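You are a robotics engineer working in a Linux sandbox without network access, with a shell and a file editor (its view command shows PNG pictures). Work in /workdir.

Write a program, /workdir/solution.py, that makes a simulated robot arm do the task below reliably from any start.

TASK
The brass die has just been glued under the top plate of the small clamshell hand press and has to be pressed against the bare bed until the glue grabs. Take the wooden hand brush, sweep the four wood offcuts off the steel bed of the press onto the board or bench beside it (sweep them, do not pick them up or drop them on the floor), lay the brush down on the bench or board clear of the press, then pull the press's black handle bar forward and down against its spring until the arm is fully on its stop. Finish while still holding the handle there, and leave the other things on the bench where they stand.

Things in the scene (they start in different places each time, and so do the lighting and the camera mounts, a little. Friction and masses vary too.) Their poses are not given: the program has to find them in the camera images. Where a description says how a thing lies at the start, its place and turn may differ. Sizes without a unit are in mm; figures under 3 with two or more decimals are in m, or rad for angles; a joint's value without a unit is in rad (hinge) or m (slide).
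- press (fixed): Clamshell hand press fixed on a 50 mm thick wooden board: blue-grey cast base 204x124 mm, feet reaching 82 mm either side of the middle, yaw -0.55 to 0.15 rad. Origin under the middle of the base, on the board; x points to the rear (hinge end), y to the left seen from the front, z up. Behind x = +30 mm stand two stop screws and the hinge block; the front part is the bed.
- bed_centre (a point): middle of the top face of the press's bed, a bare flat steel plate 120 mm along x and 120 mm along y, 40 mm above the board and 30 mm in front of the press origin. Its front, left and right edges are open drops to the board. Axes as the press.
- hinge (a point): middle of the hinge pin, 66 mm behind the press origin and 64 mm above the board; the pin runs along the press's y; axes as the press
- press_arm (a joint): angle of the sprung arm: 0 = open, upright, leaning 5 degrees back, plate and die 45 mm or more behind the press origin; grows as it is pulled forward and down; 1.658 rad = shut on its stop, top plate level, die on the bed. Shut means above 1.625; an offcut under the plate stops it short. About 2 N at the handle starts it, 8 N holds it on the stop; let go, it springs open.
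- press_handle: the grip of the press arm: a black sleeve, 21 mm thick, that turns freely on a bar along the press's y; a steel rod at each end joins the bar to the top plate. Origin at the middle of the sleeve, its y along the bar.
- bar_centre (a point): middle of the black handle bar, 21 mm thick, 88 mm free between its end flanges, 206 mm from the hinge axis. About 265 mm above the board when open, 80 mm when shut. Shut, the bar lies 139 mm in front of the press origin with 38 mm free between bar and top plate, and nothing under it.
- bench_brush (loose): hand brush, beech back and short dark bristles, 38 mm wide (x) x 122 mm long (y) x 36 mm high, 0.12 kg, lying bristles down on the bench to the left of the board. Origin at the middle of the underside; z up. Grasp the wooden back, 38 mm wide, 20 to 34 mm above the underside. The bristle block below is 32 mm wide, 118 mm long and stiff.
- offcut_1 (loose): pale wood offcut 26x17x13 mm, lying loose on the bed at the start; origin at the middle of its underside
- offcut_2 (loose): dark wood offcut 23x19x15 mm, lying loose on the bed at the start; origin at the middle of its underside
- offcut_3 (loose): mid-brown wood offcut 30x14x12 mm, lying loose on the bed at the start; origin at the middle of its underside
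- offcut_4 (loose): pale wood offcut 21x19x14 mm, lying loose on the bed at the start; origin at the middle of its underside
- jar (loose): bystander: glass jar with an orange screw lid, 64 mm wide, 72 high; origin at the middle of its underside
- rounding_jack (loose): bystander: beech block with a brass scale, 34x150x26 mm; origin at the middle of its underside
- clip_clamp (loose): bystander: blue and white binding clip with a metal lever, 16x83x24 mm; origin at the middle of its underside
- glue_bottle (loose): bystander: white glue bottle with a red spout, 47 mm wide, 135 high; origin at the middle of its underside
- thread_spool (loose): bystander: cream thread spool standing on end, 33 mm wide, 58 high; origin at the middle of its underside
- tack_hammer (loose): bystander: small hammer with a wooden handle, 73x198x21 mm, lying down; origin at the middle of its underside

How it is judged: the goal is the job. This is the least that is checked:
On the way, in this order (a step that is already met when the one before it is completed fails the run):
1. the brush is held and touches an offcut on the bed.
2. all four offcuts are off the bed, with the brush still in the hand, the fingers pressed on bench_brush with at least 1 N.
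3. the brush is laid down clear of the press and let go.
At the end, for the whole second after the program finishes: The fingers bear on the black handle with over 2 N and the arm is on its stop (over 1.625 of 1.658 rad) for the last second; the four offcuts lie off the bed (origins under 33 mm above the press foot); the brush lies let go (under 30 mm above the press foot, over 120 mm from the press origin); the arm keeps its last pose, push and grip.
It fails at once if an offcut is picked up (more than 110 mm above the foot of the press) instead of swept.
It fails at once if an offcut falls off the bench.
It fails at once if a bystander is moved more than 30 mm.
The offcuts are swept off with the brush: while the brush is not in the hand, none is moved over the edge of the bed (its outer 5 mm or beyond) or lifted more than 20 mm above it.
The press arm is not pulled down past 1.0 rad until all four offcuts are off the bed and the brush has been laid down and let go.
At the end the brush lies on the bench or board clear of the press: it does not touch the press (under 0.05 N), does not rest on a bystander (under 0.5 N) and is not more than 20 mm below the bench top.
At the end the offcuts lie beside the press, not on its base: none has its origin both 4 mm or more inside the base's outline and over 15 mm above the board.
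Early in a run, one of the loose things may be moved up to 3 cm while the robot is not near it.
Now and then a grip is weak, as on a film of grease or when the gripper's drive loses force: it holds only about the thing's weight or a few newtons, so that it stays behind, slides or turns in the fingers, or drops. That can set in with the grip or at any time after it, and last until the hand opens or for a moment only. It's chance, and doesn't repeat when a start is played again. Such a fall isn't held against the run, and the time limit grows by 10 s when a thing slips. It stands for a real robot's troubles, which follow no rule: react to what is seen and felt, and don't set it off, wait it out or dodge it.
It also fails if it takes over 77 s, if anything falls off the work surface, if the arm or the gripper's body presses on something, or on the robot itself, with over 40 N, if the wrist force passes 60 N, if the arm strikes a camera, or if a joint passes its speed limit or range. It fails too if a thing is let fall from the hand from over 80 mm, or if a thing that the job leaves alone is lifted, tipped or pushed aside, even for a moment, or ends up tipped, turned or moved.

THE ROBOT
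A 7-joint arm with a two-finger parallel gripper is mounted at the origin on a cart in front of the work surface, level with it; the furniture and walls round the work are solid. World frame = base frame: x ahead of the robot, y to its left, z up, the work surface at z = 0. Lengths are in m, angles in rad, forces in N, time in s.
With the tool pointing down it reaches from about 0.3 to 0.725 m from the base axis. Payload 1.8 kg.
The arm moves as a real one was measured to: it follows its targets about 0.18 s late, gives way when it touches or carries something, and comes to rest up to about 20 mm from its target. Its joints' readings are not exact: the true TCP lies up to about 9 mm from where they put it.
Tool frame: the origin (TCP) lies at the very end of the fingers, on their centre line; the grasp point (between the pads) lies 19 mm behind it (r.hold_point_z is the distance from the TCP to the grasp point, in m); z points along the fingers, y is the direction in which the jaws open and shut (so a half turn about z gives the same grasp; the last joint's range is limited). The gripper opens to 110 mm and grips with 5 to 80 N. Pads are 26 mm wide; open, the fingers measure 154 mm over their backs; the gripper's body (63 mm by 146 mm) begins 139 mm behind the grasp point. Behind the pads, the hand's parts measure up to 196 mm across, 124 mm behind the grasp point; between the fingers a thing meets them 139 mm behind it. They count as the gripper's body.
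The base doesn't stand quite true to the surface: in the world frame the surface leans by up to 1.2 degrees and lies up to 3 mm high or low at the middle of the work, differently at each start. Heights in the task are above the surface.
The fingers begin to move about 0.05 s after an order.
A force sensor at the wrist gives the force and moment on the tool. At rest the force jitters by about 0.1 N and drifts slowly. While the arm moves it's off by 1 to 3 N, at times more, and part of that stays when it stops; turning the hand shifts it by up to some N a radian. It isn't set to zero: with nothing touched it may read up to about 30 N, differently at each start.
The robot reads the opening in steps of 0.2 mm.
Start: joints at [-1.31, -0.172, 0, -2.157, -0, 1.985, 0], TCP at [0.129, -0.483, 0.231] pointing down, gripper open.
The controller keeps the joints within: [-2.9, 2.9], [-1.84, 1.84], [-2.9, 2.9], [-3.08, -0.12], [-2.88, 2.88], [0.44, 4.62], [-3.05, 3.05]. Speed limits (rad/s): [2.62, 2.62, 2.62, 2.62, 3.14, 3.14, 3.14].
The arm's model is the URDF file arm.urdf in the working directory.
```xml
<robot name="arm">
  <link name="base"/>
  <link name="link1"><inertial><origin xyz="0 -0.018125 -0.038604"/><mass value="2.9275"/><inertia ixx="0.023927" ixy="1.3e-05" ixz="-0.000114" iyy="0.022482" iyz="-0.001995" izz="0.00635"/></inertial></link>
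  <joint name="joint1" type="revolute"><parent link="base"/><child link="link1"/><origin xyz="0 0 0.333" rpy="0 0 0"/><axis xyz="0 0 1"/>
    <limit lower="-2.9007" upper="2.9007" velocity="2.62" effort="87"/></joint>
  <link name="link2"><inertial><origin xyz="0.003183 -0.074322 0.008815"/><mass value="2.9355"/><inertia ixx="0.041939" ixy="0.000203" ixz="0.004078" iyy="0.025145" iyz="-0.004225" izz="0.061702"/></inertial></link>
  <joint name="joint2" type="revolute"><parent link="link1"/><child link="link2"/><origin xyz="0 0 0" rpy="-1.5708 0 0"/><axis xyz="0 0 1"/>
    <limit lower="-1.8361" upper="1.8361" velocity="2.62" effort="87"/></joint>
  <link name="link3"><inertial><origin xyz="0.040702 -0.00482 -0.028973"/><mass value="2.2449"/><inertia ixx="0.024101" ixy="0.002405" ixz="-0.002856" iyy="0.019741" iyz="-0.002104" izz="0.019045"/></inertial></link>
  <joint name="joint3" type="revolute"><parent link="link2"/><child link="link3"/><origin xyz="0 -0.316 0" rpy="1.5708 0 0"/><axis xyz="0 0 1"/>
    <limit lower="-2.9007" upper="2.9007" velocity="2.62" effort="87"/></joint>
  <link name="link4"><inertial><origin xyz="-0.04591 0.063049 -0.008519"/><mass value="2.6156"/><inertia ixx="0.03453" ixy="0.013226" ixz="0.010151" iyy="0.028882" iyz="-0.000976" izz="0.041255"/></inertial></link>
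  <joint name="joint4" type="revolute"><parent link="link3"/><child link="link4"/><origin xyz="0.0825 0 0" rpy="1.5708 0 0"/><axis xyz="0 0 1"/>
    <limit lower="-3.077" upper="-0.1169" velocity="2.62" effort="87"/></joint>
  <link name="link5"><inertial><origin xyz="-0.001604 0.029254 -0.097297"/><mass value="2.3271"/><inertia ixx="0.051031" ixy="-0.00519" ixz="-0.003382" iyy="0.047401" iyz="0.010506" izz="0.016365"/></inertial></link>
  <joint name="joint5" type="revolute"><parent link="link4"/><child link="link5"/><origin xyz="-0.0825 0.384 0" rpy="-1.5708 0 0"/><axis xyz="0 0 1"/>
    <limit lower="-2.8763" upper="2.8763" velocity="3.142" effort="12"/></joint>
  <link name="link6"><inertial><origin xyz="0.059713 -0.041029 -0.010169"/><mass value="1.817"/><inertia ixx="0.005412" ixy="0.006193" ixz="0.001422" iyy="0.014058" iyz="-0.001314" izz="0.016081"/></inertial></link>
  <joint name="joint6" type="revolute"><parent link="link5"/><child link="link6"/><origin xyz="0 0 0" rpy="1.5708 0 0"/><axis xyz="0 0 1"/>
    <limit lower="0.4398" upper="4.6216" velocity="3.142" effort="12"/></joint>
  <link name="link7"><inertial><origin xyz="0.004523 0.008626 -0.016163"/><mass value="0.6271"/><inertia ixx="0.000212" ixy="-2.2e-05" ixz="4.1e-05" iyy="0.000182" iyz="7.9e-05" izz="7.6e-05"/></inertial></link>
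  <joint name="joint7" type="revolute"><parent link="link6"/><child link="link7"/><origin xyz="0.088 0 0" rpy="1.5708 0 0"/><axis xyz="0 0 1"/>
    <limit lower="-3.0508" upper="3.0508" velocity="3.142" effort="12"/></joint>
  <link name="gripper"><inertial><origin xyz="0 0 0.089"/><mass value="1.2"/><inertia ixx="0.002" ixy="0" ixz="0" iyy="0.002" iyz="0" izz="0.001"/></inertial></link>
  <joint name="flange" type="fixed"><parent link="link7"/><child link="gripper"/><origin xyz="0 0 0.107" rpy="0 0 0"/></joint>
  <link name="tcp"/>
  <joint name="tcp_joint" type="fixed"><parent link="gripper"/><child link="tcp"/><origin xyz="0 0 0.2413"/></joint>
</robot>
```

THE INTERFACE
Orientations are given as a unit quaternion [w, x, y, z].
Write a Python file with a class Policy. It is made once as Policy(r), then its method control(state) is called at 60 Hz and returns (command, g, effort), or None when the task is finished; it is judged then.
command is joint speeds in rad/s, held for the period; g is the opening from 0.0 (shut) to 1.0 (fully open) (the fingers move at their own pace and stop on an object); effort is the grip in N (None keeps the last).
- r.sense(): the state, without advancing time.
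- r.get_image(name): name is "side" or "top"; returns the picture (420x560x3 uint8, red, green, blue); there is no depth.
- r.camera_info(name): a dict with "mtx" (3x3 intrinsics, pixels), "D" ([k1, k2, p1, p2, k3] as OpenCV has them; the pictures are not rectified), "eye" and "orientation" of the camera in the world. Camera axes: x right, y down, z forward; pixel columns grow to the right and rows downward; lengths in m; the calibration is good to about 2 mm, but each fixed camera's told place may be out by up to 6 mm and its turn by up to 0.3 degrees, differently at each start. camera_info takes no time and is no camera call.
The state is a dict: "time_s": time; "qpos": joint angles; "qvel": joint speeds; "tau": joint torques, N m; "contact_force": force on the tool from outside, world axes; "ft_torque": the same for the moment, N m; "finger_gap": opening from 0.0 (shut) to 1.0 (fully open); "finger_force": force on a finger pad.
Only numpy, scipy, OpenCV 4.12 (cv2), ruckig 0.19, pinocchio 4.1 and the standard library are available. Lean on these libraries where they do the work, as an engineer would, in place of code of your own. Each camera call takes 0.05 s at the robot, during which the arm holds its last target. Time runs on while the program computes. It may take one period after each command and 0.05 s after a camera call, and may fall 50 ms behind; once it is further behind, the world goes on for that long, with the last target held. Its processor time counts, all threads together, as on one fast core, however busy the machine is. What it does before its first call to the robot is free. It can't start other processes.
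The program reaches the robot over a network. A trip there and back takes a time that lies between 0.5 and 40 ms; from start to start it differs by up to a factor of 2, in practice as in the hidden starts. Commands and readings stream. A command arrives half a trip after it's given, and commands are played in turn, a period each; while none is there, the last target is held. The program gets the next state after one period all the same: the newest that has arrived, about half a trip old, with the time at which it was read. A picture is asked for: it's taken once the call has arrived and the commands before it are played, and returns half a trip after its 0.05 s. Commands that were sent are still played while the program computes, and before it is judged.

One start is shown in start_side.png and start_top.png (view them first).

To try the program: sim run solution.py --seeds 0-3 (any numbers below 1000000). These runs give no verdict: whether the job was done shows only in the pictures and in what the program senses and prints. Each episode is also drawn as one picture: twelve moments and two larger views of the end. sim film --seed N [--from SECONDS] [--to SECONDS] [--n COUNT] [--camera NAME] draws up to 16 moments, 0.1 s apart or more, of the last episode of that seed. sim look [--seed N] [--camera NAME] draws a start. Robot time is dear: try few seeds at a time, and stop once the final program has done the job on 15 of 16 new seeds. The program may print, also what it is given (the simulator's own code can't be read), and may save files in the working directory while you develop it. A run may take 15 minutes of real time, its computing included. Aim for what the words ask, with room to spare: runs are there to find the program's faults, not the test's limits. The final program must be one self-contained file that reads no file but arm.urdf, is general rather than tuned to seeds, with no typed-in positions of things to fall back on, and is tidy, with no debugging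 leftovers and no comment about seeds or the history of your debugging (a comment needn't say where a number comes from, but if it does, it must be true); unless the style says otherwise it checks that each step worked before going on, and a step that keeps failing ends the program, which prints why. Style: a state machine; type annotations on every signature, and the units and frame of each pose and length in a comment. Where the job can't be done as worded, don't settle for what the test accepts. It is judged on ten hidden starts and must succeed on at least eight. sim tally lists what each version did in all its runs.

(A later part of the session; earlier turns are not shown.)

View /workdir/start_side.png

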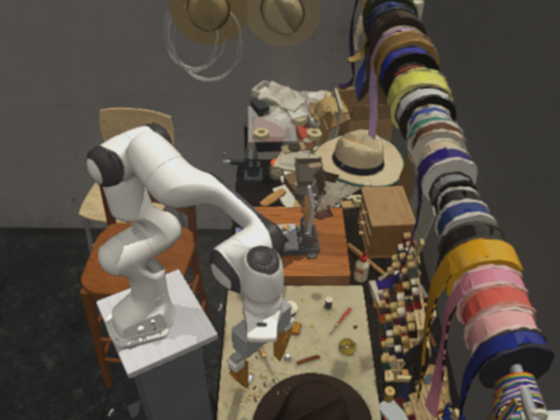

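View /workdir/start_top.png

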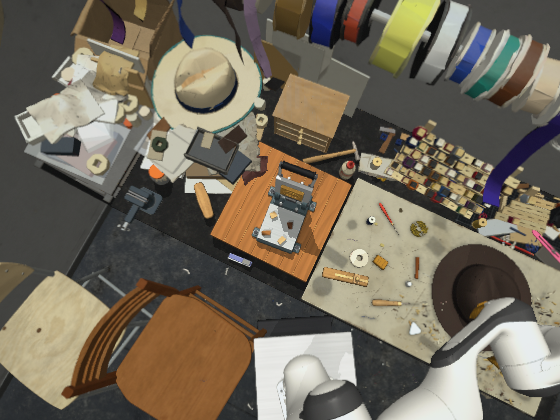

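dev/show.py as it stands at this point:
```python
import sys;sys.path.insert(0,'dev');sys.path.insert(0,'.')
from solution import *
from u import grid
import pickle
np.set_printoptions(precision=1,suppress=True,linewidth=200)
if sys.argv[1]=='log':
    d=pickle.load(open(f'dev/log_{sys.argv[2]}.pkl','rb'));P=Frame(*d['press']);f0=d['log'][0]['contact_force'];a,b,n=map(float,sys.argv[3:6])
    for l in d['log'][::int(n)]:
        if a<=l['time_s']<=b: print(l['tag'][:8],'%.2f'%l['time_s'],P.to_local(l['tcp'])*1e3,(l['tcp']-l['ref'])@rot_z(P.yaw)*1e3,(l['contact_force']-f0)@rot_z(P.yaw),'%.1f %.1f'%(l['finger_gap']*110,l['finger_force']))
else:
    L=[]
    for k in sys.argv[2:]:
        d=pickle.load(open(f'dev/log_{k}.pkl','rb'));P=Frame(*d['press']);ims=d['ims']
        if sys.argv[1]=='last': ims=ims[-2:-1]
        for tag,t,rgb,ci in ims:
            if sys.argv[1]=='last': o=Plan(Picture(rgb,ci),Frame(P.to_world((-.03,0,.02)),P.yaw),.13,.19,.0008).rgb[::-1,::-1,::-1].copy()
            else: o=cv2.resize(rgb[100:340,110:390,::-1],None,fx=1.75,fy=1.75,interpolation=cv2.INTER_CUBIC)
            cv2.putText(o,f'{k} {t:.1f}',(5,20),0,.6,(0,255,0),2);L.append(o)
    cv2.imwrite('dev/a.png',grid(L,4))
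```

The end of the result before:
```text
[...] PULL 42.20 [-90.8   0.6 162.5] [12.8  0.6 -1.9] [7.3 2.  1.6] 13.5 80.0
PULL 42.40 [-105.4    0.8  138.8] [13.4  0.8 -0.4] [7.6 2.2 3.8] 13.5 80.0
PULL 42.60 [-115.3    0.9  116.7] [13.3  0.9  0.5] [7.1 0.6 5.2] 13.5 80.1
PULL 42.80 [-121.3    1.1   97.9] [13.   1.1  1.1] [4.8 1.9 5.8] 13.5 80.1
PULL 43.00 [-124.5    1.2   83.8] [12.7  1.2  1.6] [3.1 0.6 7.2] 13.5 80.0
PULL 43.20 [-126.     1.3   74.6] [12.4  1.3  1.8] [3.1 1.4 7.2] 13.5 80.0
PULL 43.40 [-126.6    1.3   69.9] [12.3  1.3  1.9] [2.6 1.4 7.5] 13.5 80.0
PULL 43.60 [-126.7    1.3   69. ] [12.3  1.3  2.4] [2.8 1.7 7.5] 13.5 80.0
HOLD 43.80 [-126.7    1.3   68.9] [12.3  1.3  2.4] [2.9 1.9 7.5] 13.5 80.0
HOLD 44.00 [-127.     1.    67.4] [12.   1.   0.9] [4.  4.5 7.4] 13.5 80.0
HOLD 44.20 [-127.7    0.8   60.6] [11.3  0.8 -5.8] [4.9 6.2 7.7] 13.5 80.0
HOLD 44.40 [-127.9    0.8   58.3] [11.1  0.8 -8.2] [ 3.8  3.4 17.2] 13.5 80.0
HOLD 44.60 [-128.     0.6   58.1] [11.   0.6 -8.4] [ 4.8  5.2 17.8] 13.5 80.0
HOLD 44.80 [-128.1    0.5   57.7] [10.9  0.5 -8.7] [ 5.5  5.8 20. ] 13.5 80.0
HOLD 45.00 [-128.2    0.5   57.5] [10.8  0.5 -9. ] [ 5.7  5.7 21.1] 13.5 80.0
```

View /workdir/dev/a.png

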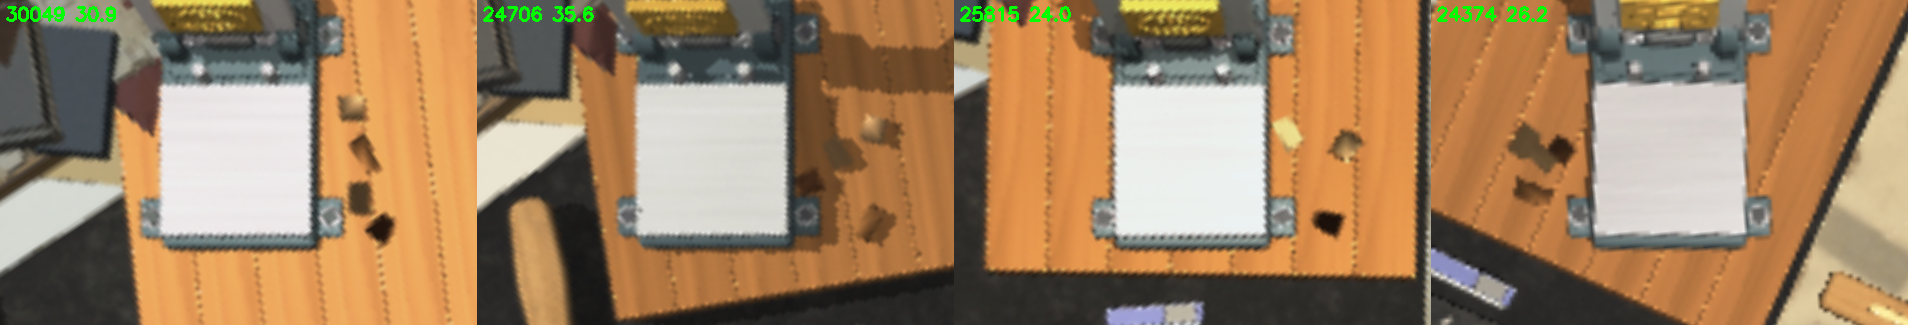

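```bash
cd /workdir; python3 - <<'E'
import sys;sys.path.insert(0,'.')
from solution import *
import pickle
d=pickle.load(open('dev/log_25815.pkl','rb'));P=Frame(*d['press'])
L=[Plan(Picture(*x),Frame(P.to_world((-.06,-.06,.01)),P.yaw),.14,.13,.0005).rgb[::-1,::-1,::-1] for x in (d['ims'][1][2:],d['ims'][2][2:],d['side'])]
cv2.imwrite('dev/a.png',np.hstack(L))
E
```

View /workdir/dev/a.png

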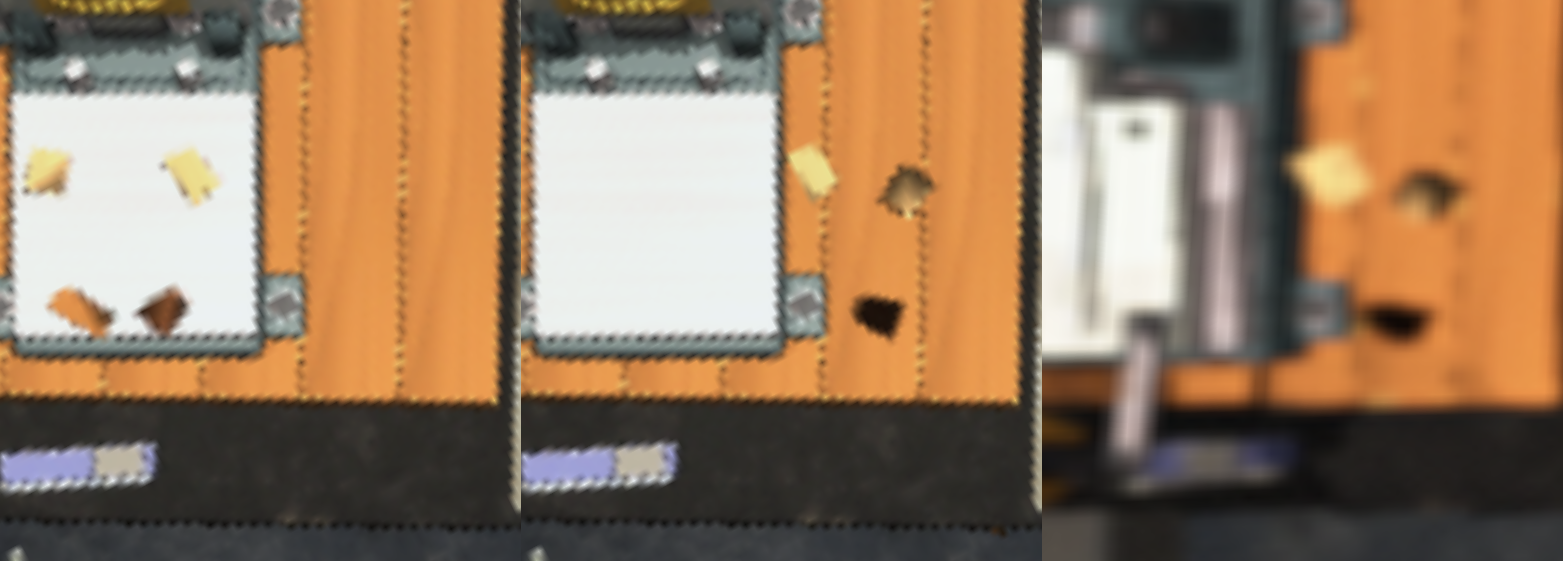

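```bash
cd /workdir; sim film --seed 5 --from 15.4 --to 17.6 --n 12 --camera side;  python3 dev/show.py log 25815 14 17.5 8
```

```text
picture: /workdir/pics/part_0_5.png
SWEEP 14.11 [-42.8  86.4  79.5] [0.2 0.4 1.5] [-0.8 -0.6 -0.6] 34.7 60.0
SWEEP 14.24 [-43.4  85.8  71.2] [ 0.4 -0.2  0.1] [ 0.6  0.4 -1.6] 34.7 60.0
SWEEP 14.38 [-43.9  85.5  64.4] [ 0.6 -0.5 -0.7] [ 0.5 -0.8 -2.1] 34.7 60.0
SWEEP 14.51 [-44.2  85.7  61.3] [ 0.7 -0.3 -0.4] [-0.  -0.5 -1.4] 34.7 60.0
SWEEP 14.64 [-44.3  85.8  61.1] [ 0.7 -0.2  0.2] [-0.1 -0.8 -1.1] 34.7 60.0
SWEEP 14.78 [-44.3  85.8  61.1] [ 0.7 -0.2  0.2] [-0.1 -0.7 -0.8] 34.7 60.0
SWEEP 14.91 [-44.9  84.8  61. ] [0.1 1.6 0.2] [-0.  -0.2 -1.4] 34.7 60.0
SWEEP 15.04 [-46.   77.4  60.7] [-1.   3.9  0.1] [-0.8  2.1 -0.9] 34.7 60.0
SWEEP 15.18 [-46.   62.8  60.3] [-1.   2.6 -0. ] [-0.9 -0.9 -0.8] 34.7 60.0
SWEEP 15.31 [-45.2  47.6  60.4] [-0.2  0.7  0.3] [ 0.5 -1.1 -2.2] 34.7 60.0
SWEEP 15.44 [-45.1  34.4  60.5] [-0.1  0.9  0.7] [-0.1 -0.5 -1.4] 34.7 60.0
SWEEP 15.57 [-45.6  22.2  60.2] [-0.6  2.1  0.6] [-0.7 -0.5 -2. ] 34.7 60.0
SWEEP 15.71 [-45.8   9.2  59.7] [-0.8  2.4  0.3] [ 0.3 -0.3 -2.6] 34.7 60.0
SWEEP 15.84 [-45.4  -4.6  59.3] [-0.4  1.8  0.2] [ 1.2 -1.1 -1.5] 34.7 60.0
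SWEEP 15.97 [-45.1 -18.4  59.2] [-0.1  1.5  0.4] [-0.4 -1.5 -0.8] 34.7 60.0
SWEEP 16.11 [-45.3 -31.6  59. ] [-0.3  1.6  0.5] [-0.  -0.9 -0.7] 34.7 60.0
SWEEP 16.24 [-45.6 -44.7  58.8] [-0.6  1.7  0.5] [ 0.5 -0.7 -1.9] 34.7 60.0
SWEEP 16.38 [-45.6 -58.2  58.5] [-0.6  1.6  0.5] [ 0.   0.1 -1. ] 34.7 60.0
SWEEP 16.51 [-45.5 -71.7  58.2] [-0.5  1.4  0.5] [ 0.1 -0.2 -0.6] 34.7 60.0
SWEEP 16.64 [-45.7 -82.8  58.1] [-0.7 -0.2  0.5] [-0.6 -1.3 -0.3] 34.7 60.0
SWEEP 16.77 [-45.8 -86.1  58.1] [-0.8 -1.1  0.6] [-0.  -0.5 -0.7] 34.7 60.0
LAY_BRUS 16.91 [-45.8 -86.   58.2] [-0.8 -1.   0.5] [-0.  -0.8 -0.9] 34.7 60.0
LAY_BRUS 17.04 [-44.3 -85.1  61.1] [ 0.7 -0.1 -2.5] [ 0.3 -0.3 -1.6] 34.7 60.0
LAY_BRUS 17.18 [-43.8 -84.7  72.9] [ 1.2  0.3 -3.2] [ 1.9 -0.5 -1.5] 34.7 60.0
LAY_BRUS 17.31 [-44.4 -85.   85.4] [ 0.6 -0.3  0.5] [ 0.2 -1.7  1.7] 34.7 60.0
LAY_BRUS 17.44 [-44.6 -81.9  87.9] [ 0.3 -1.6  1.8] [-0.1 -1.5 -0. ] 34.7 60.0
```

View /workdir/pics/part_0_5.png

```bash
cd /workdir; python3 - <<'E'
import cv2
a=cv2.imread('pics/film_21_5.png');print(a.shape)
t=a[675:,:600][130:330,200:400];s=a[675:,600:][180:380,200:400]
cv2.imwrite('dev/a.png',cv2.resize(cv2.hconcat([t,s]),None,fx=4.5,fy=4.5,interpolation=cv2.INTER_CUBIC))
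E
```

View /workdir/dev/a.png

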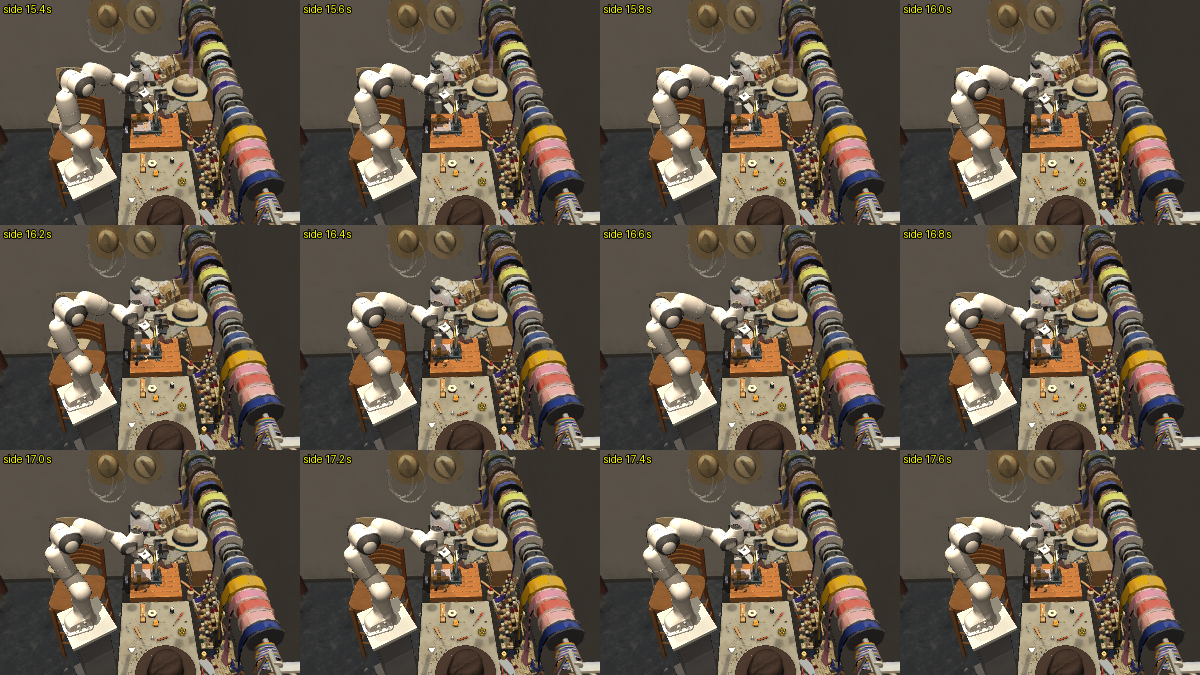

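```text
(1125, 1200, 3)
```

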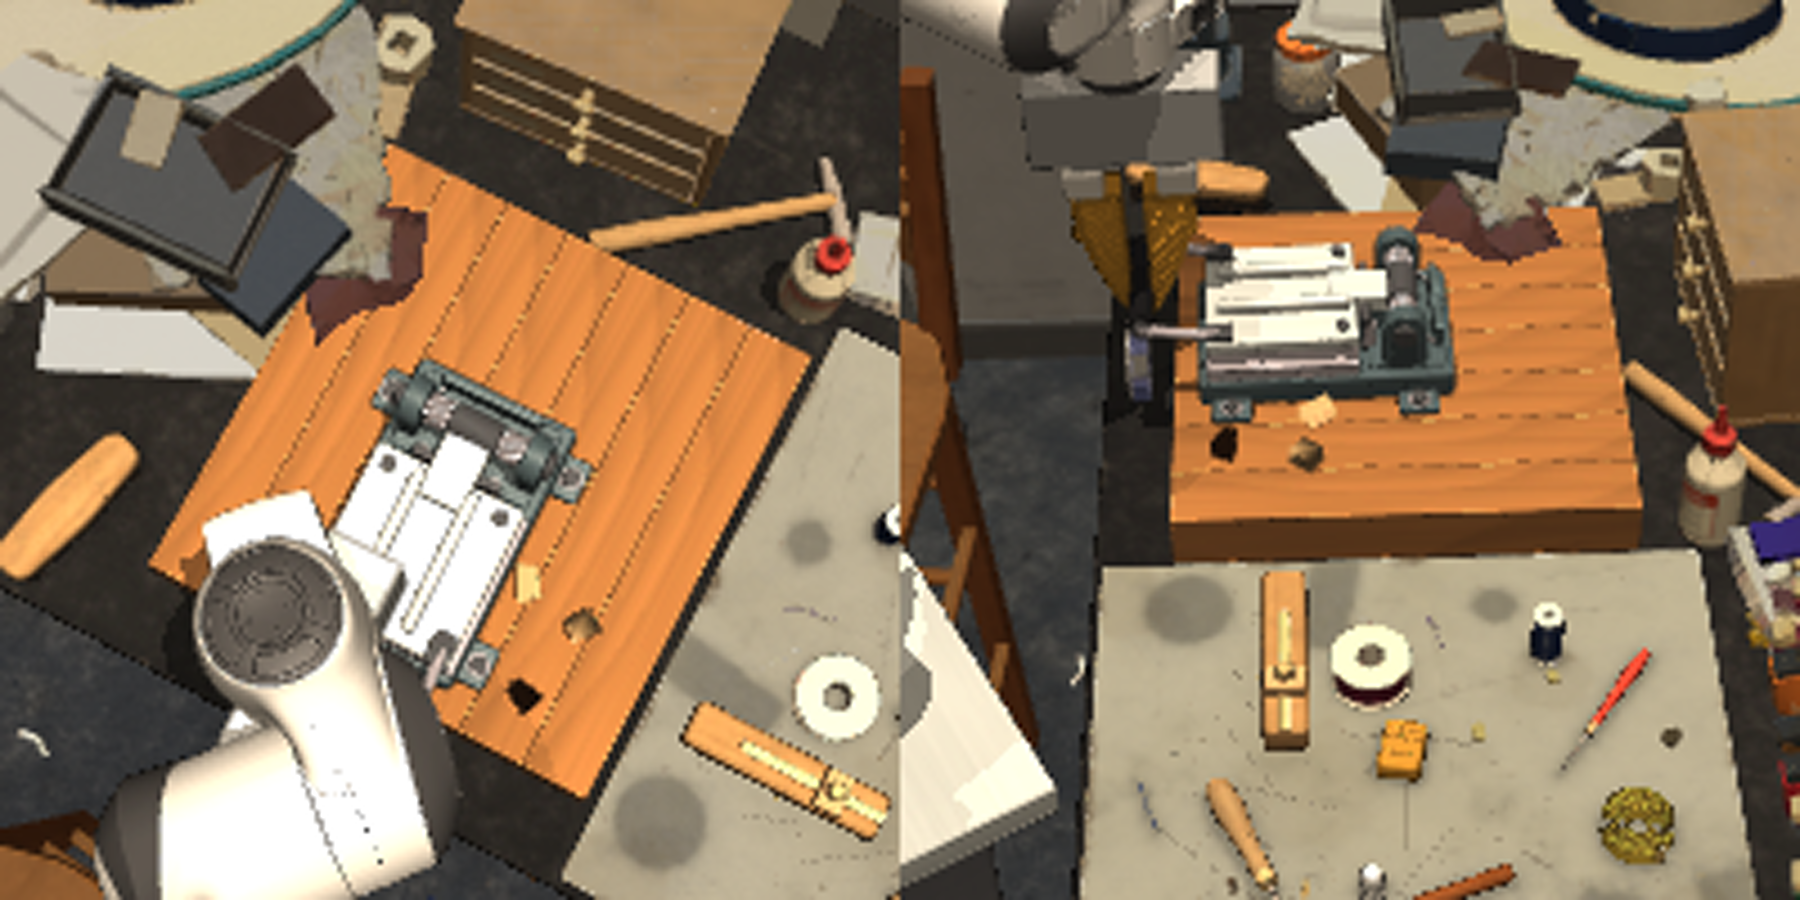

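```bash
cd /workdir; sim film --seed 5 --from 15.6 --to 17.1 --n 16 --camera side; python3 - <<'E'
import cv2,glob,numpy as np
f=sorted(glob.glob('pics/part_*_5.png'))[-1];a=cv2.imread(f);print(f,a.shape)
L=[cv2.resize(a[i*225+105:i*225+165,j*300+110:j*300+170],None,fx=8,fy=8,interpolation=cv2.INTER_CUBIC) for i in range(4) for j in range(4)]
cv2.imwrite('dev/a.png',(255*(np.vstack([np.hstack(L[i*4:i*4+4]) for i in range(4)])/255)**.7).astype('u1'))
E
```

View /workdir/dev/a.png

```text
picture: /workdir/pics/part_1_5.png
pics/part_1_5.png (900, 1200, 3)
```

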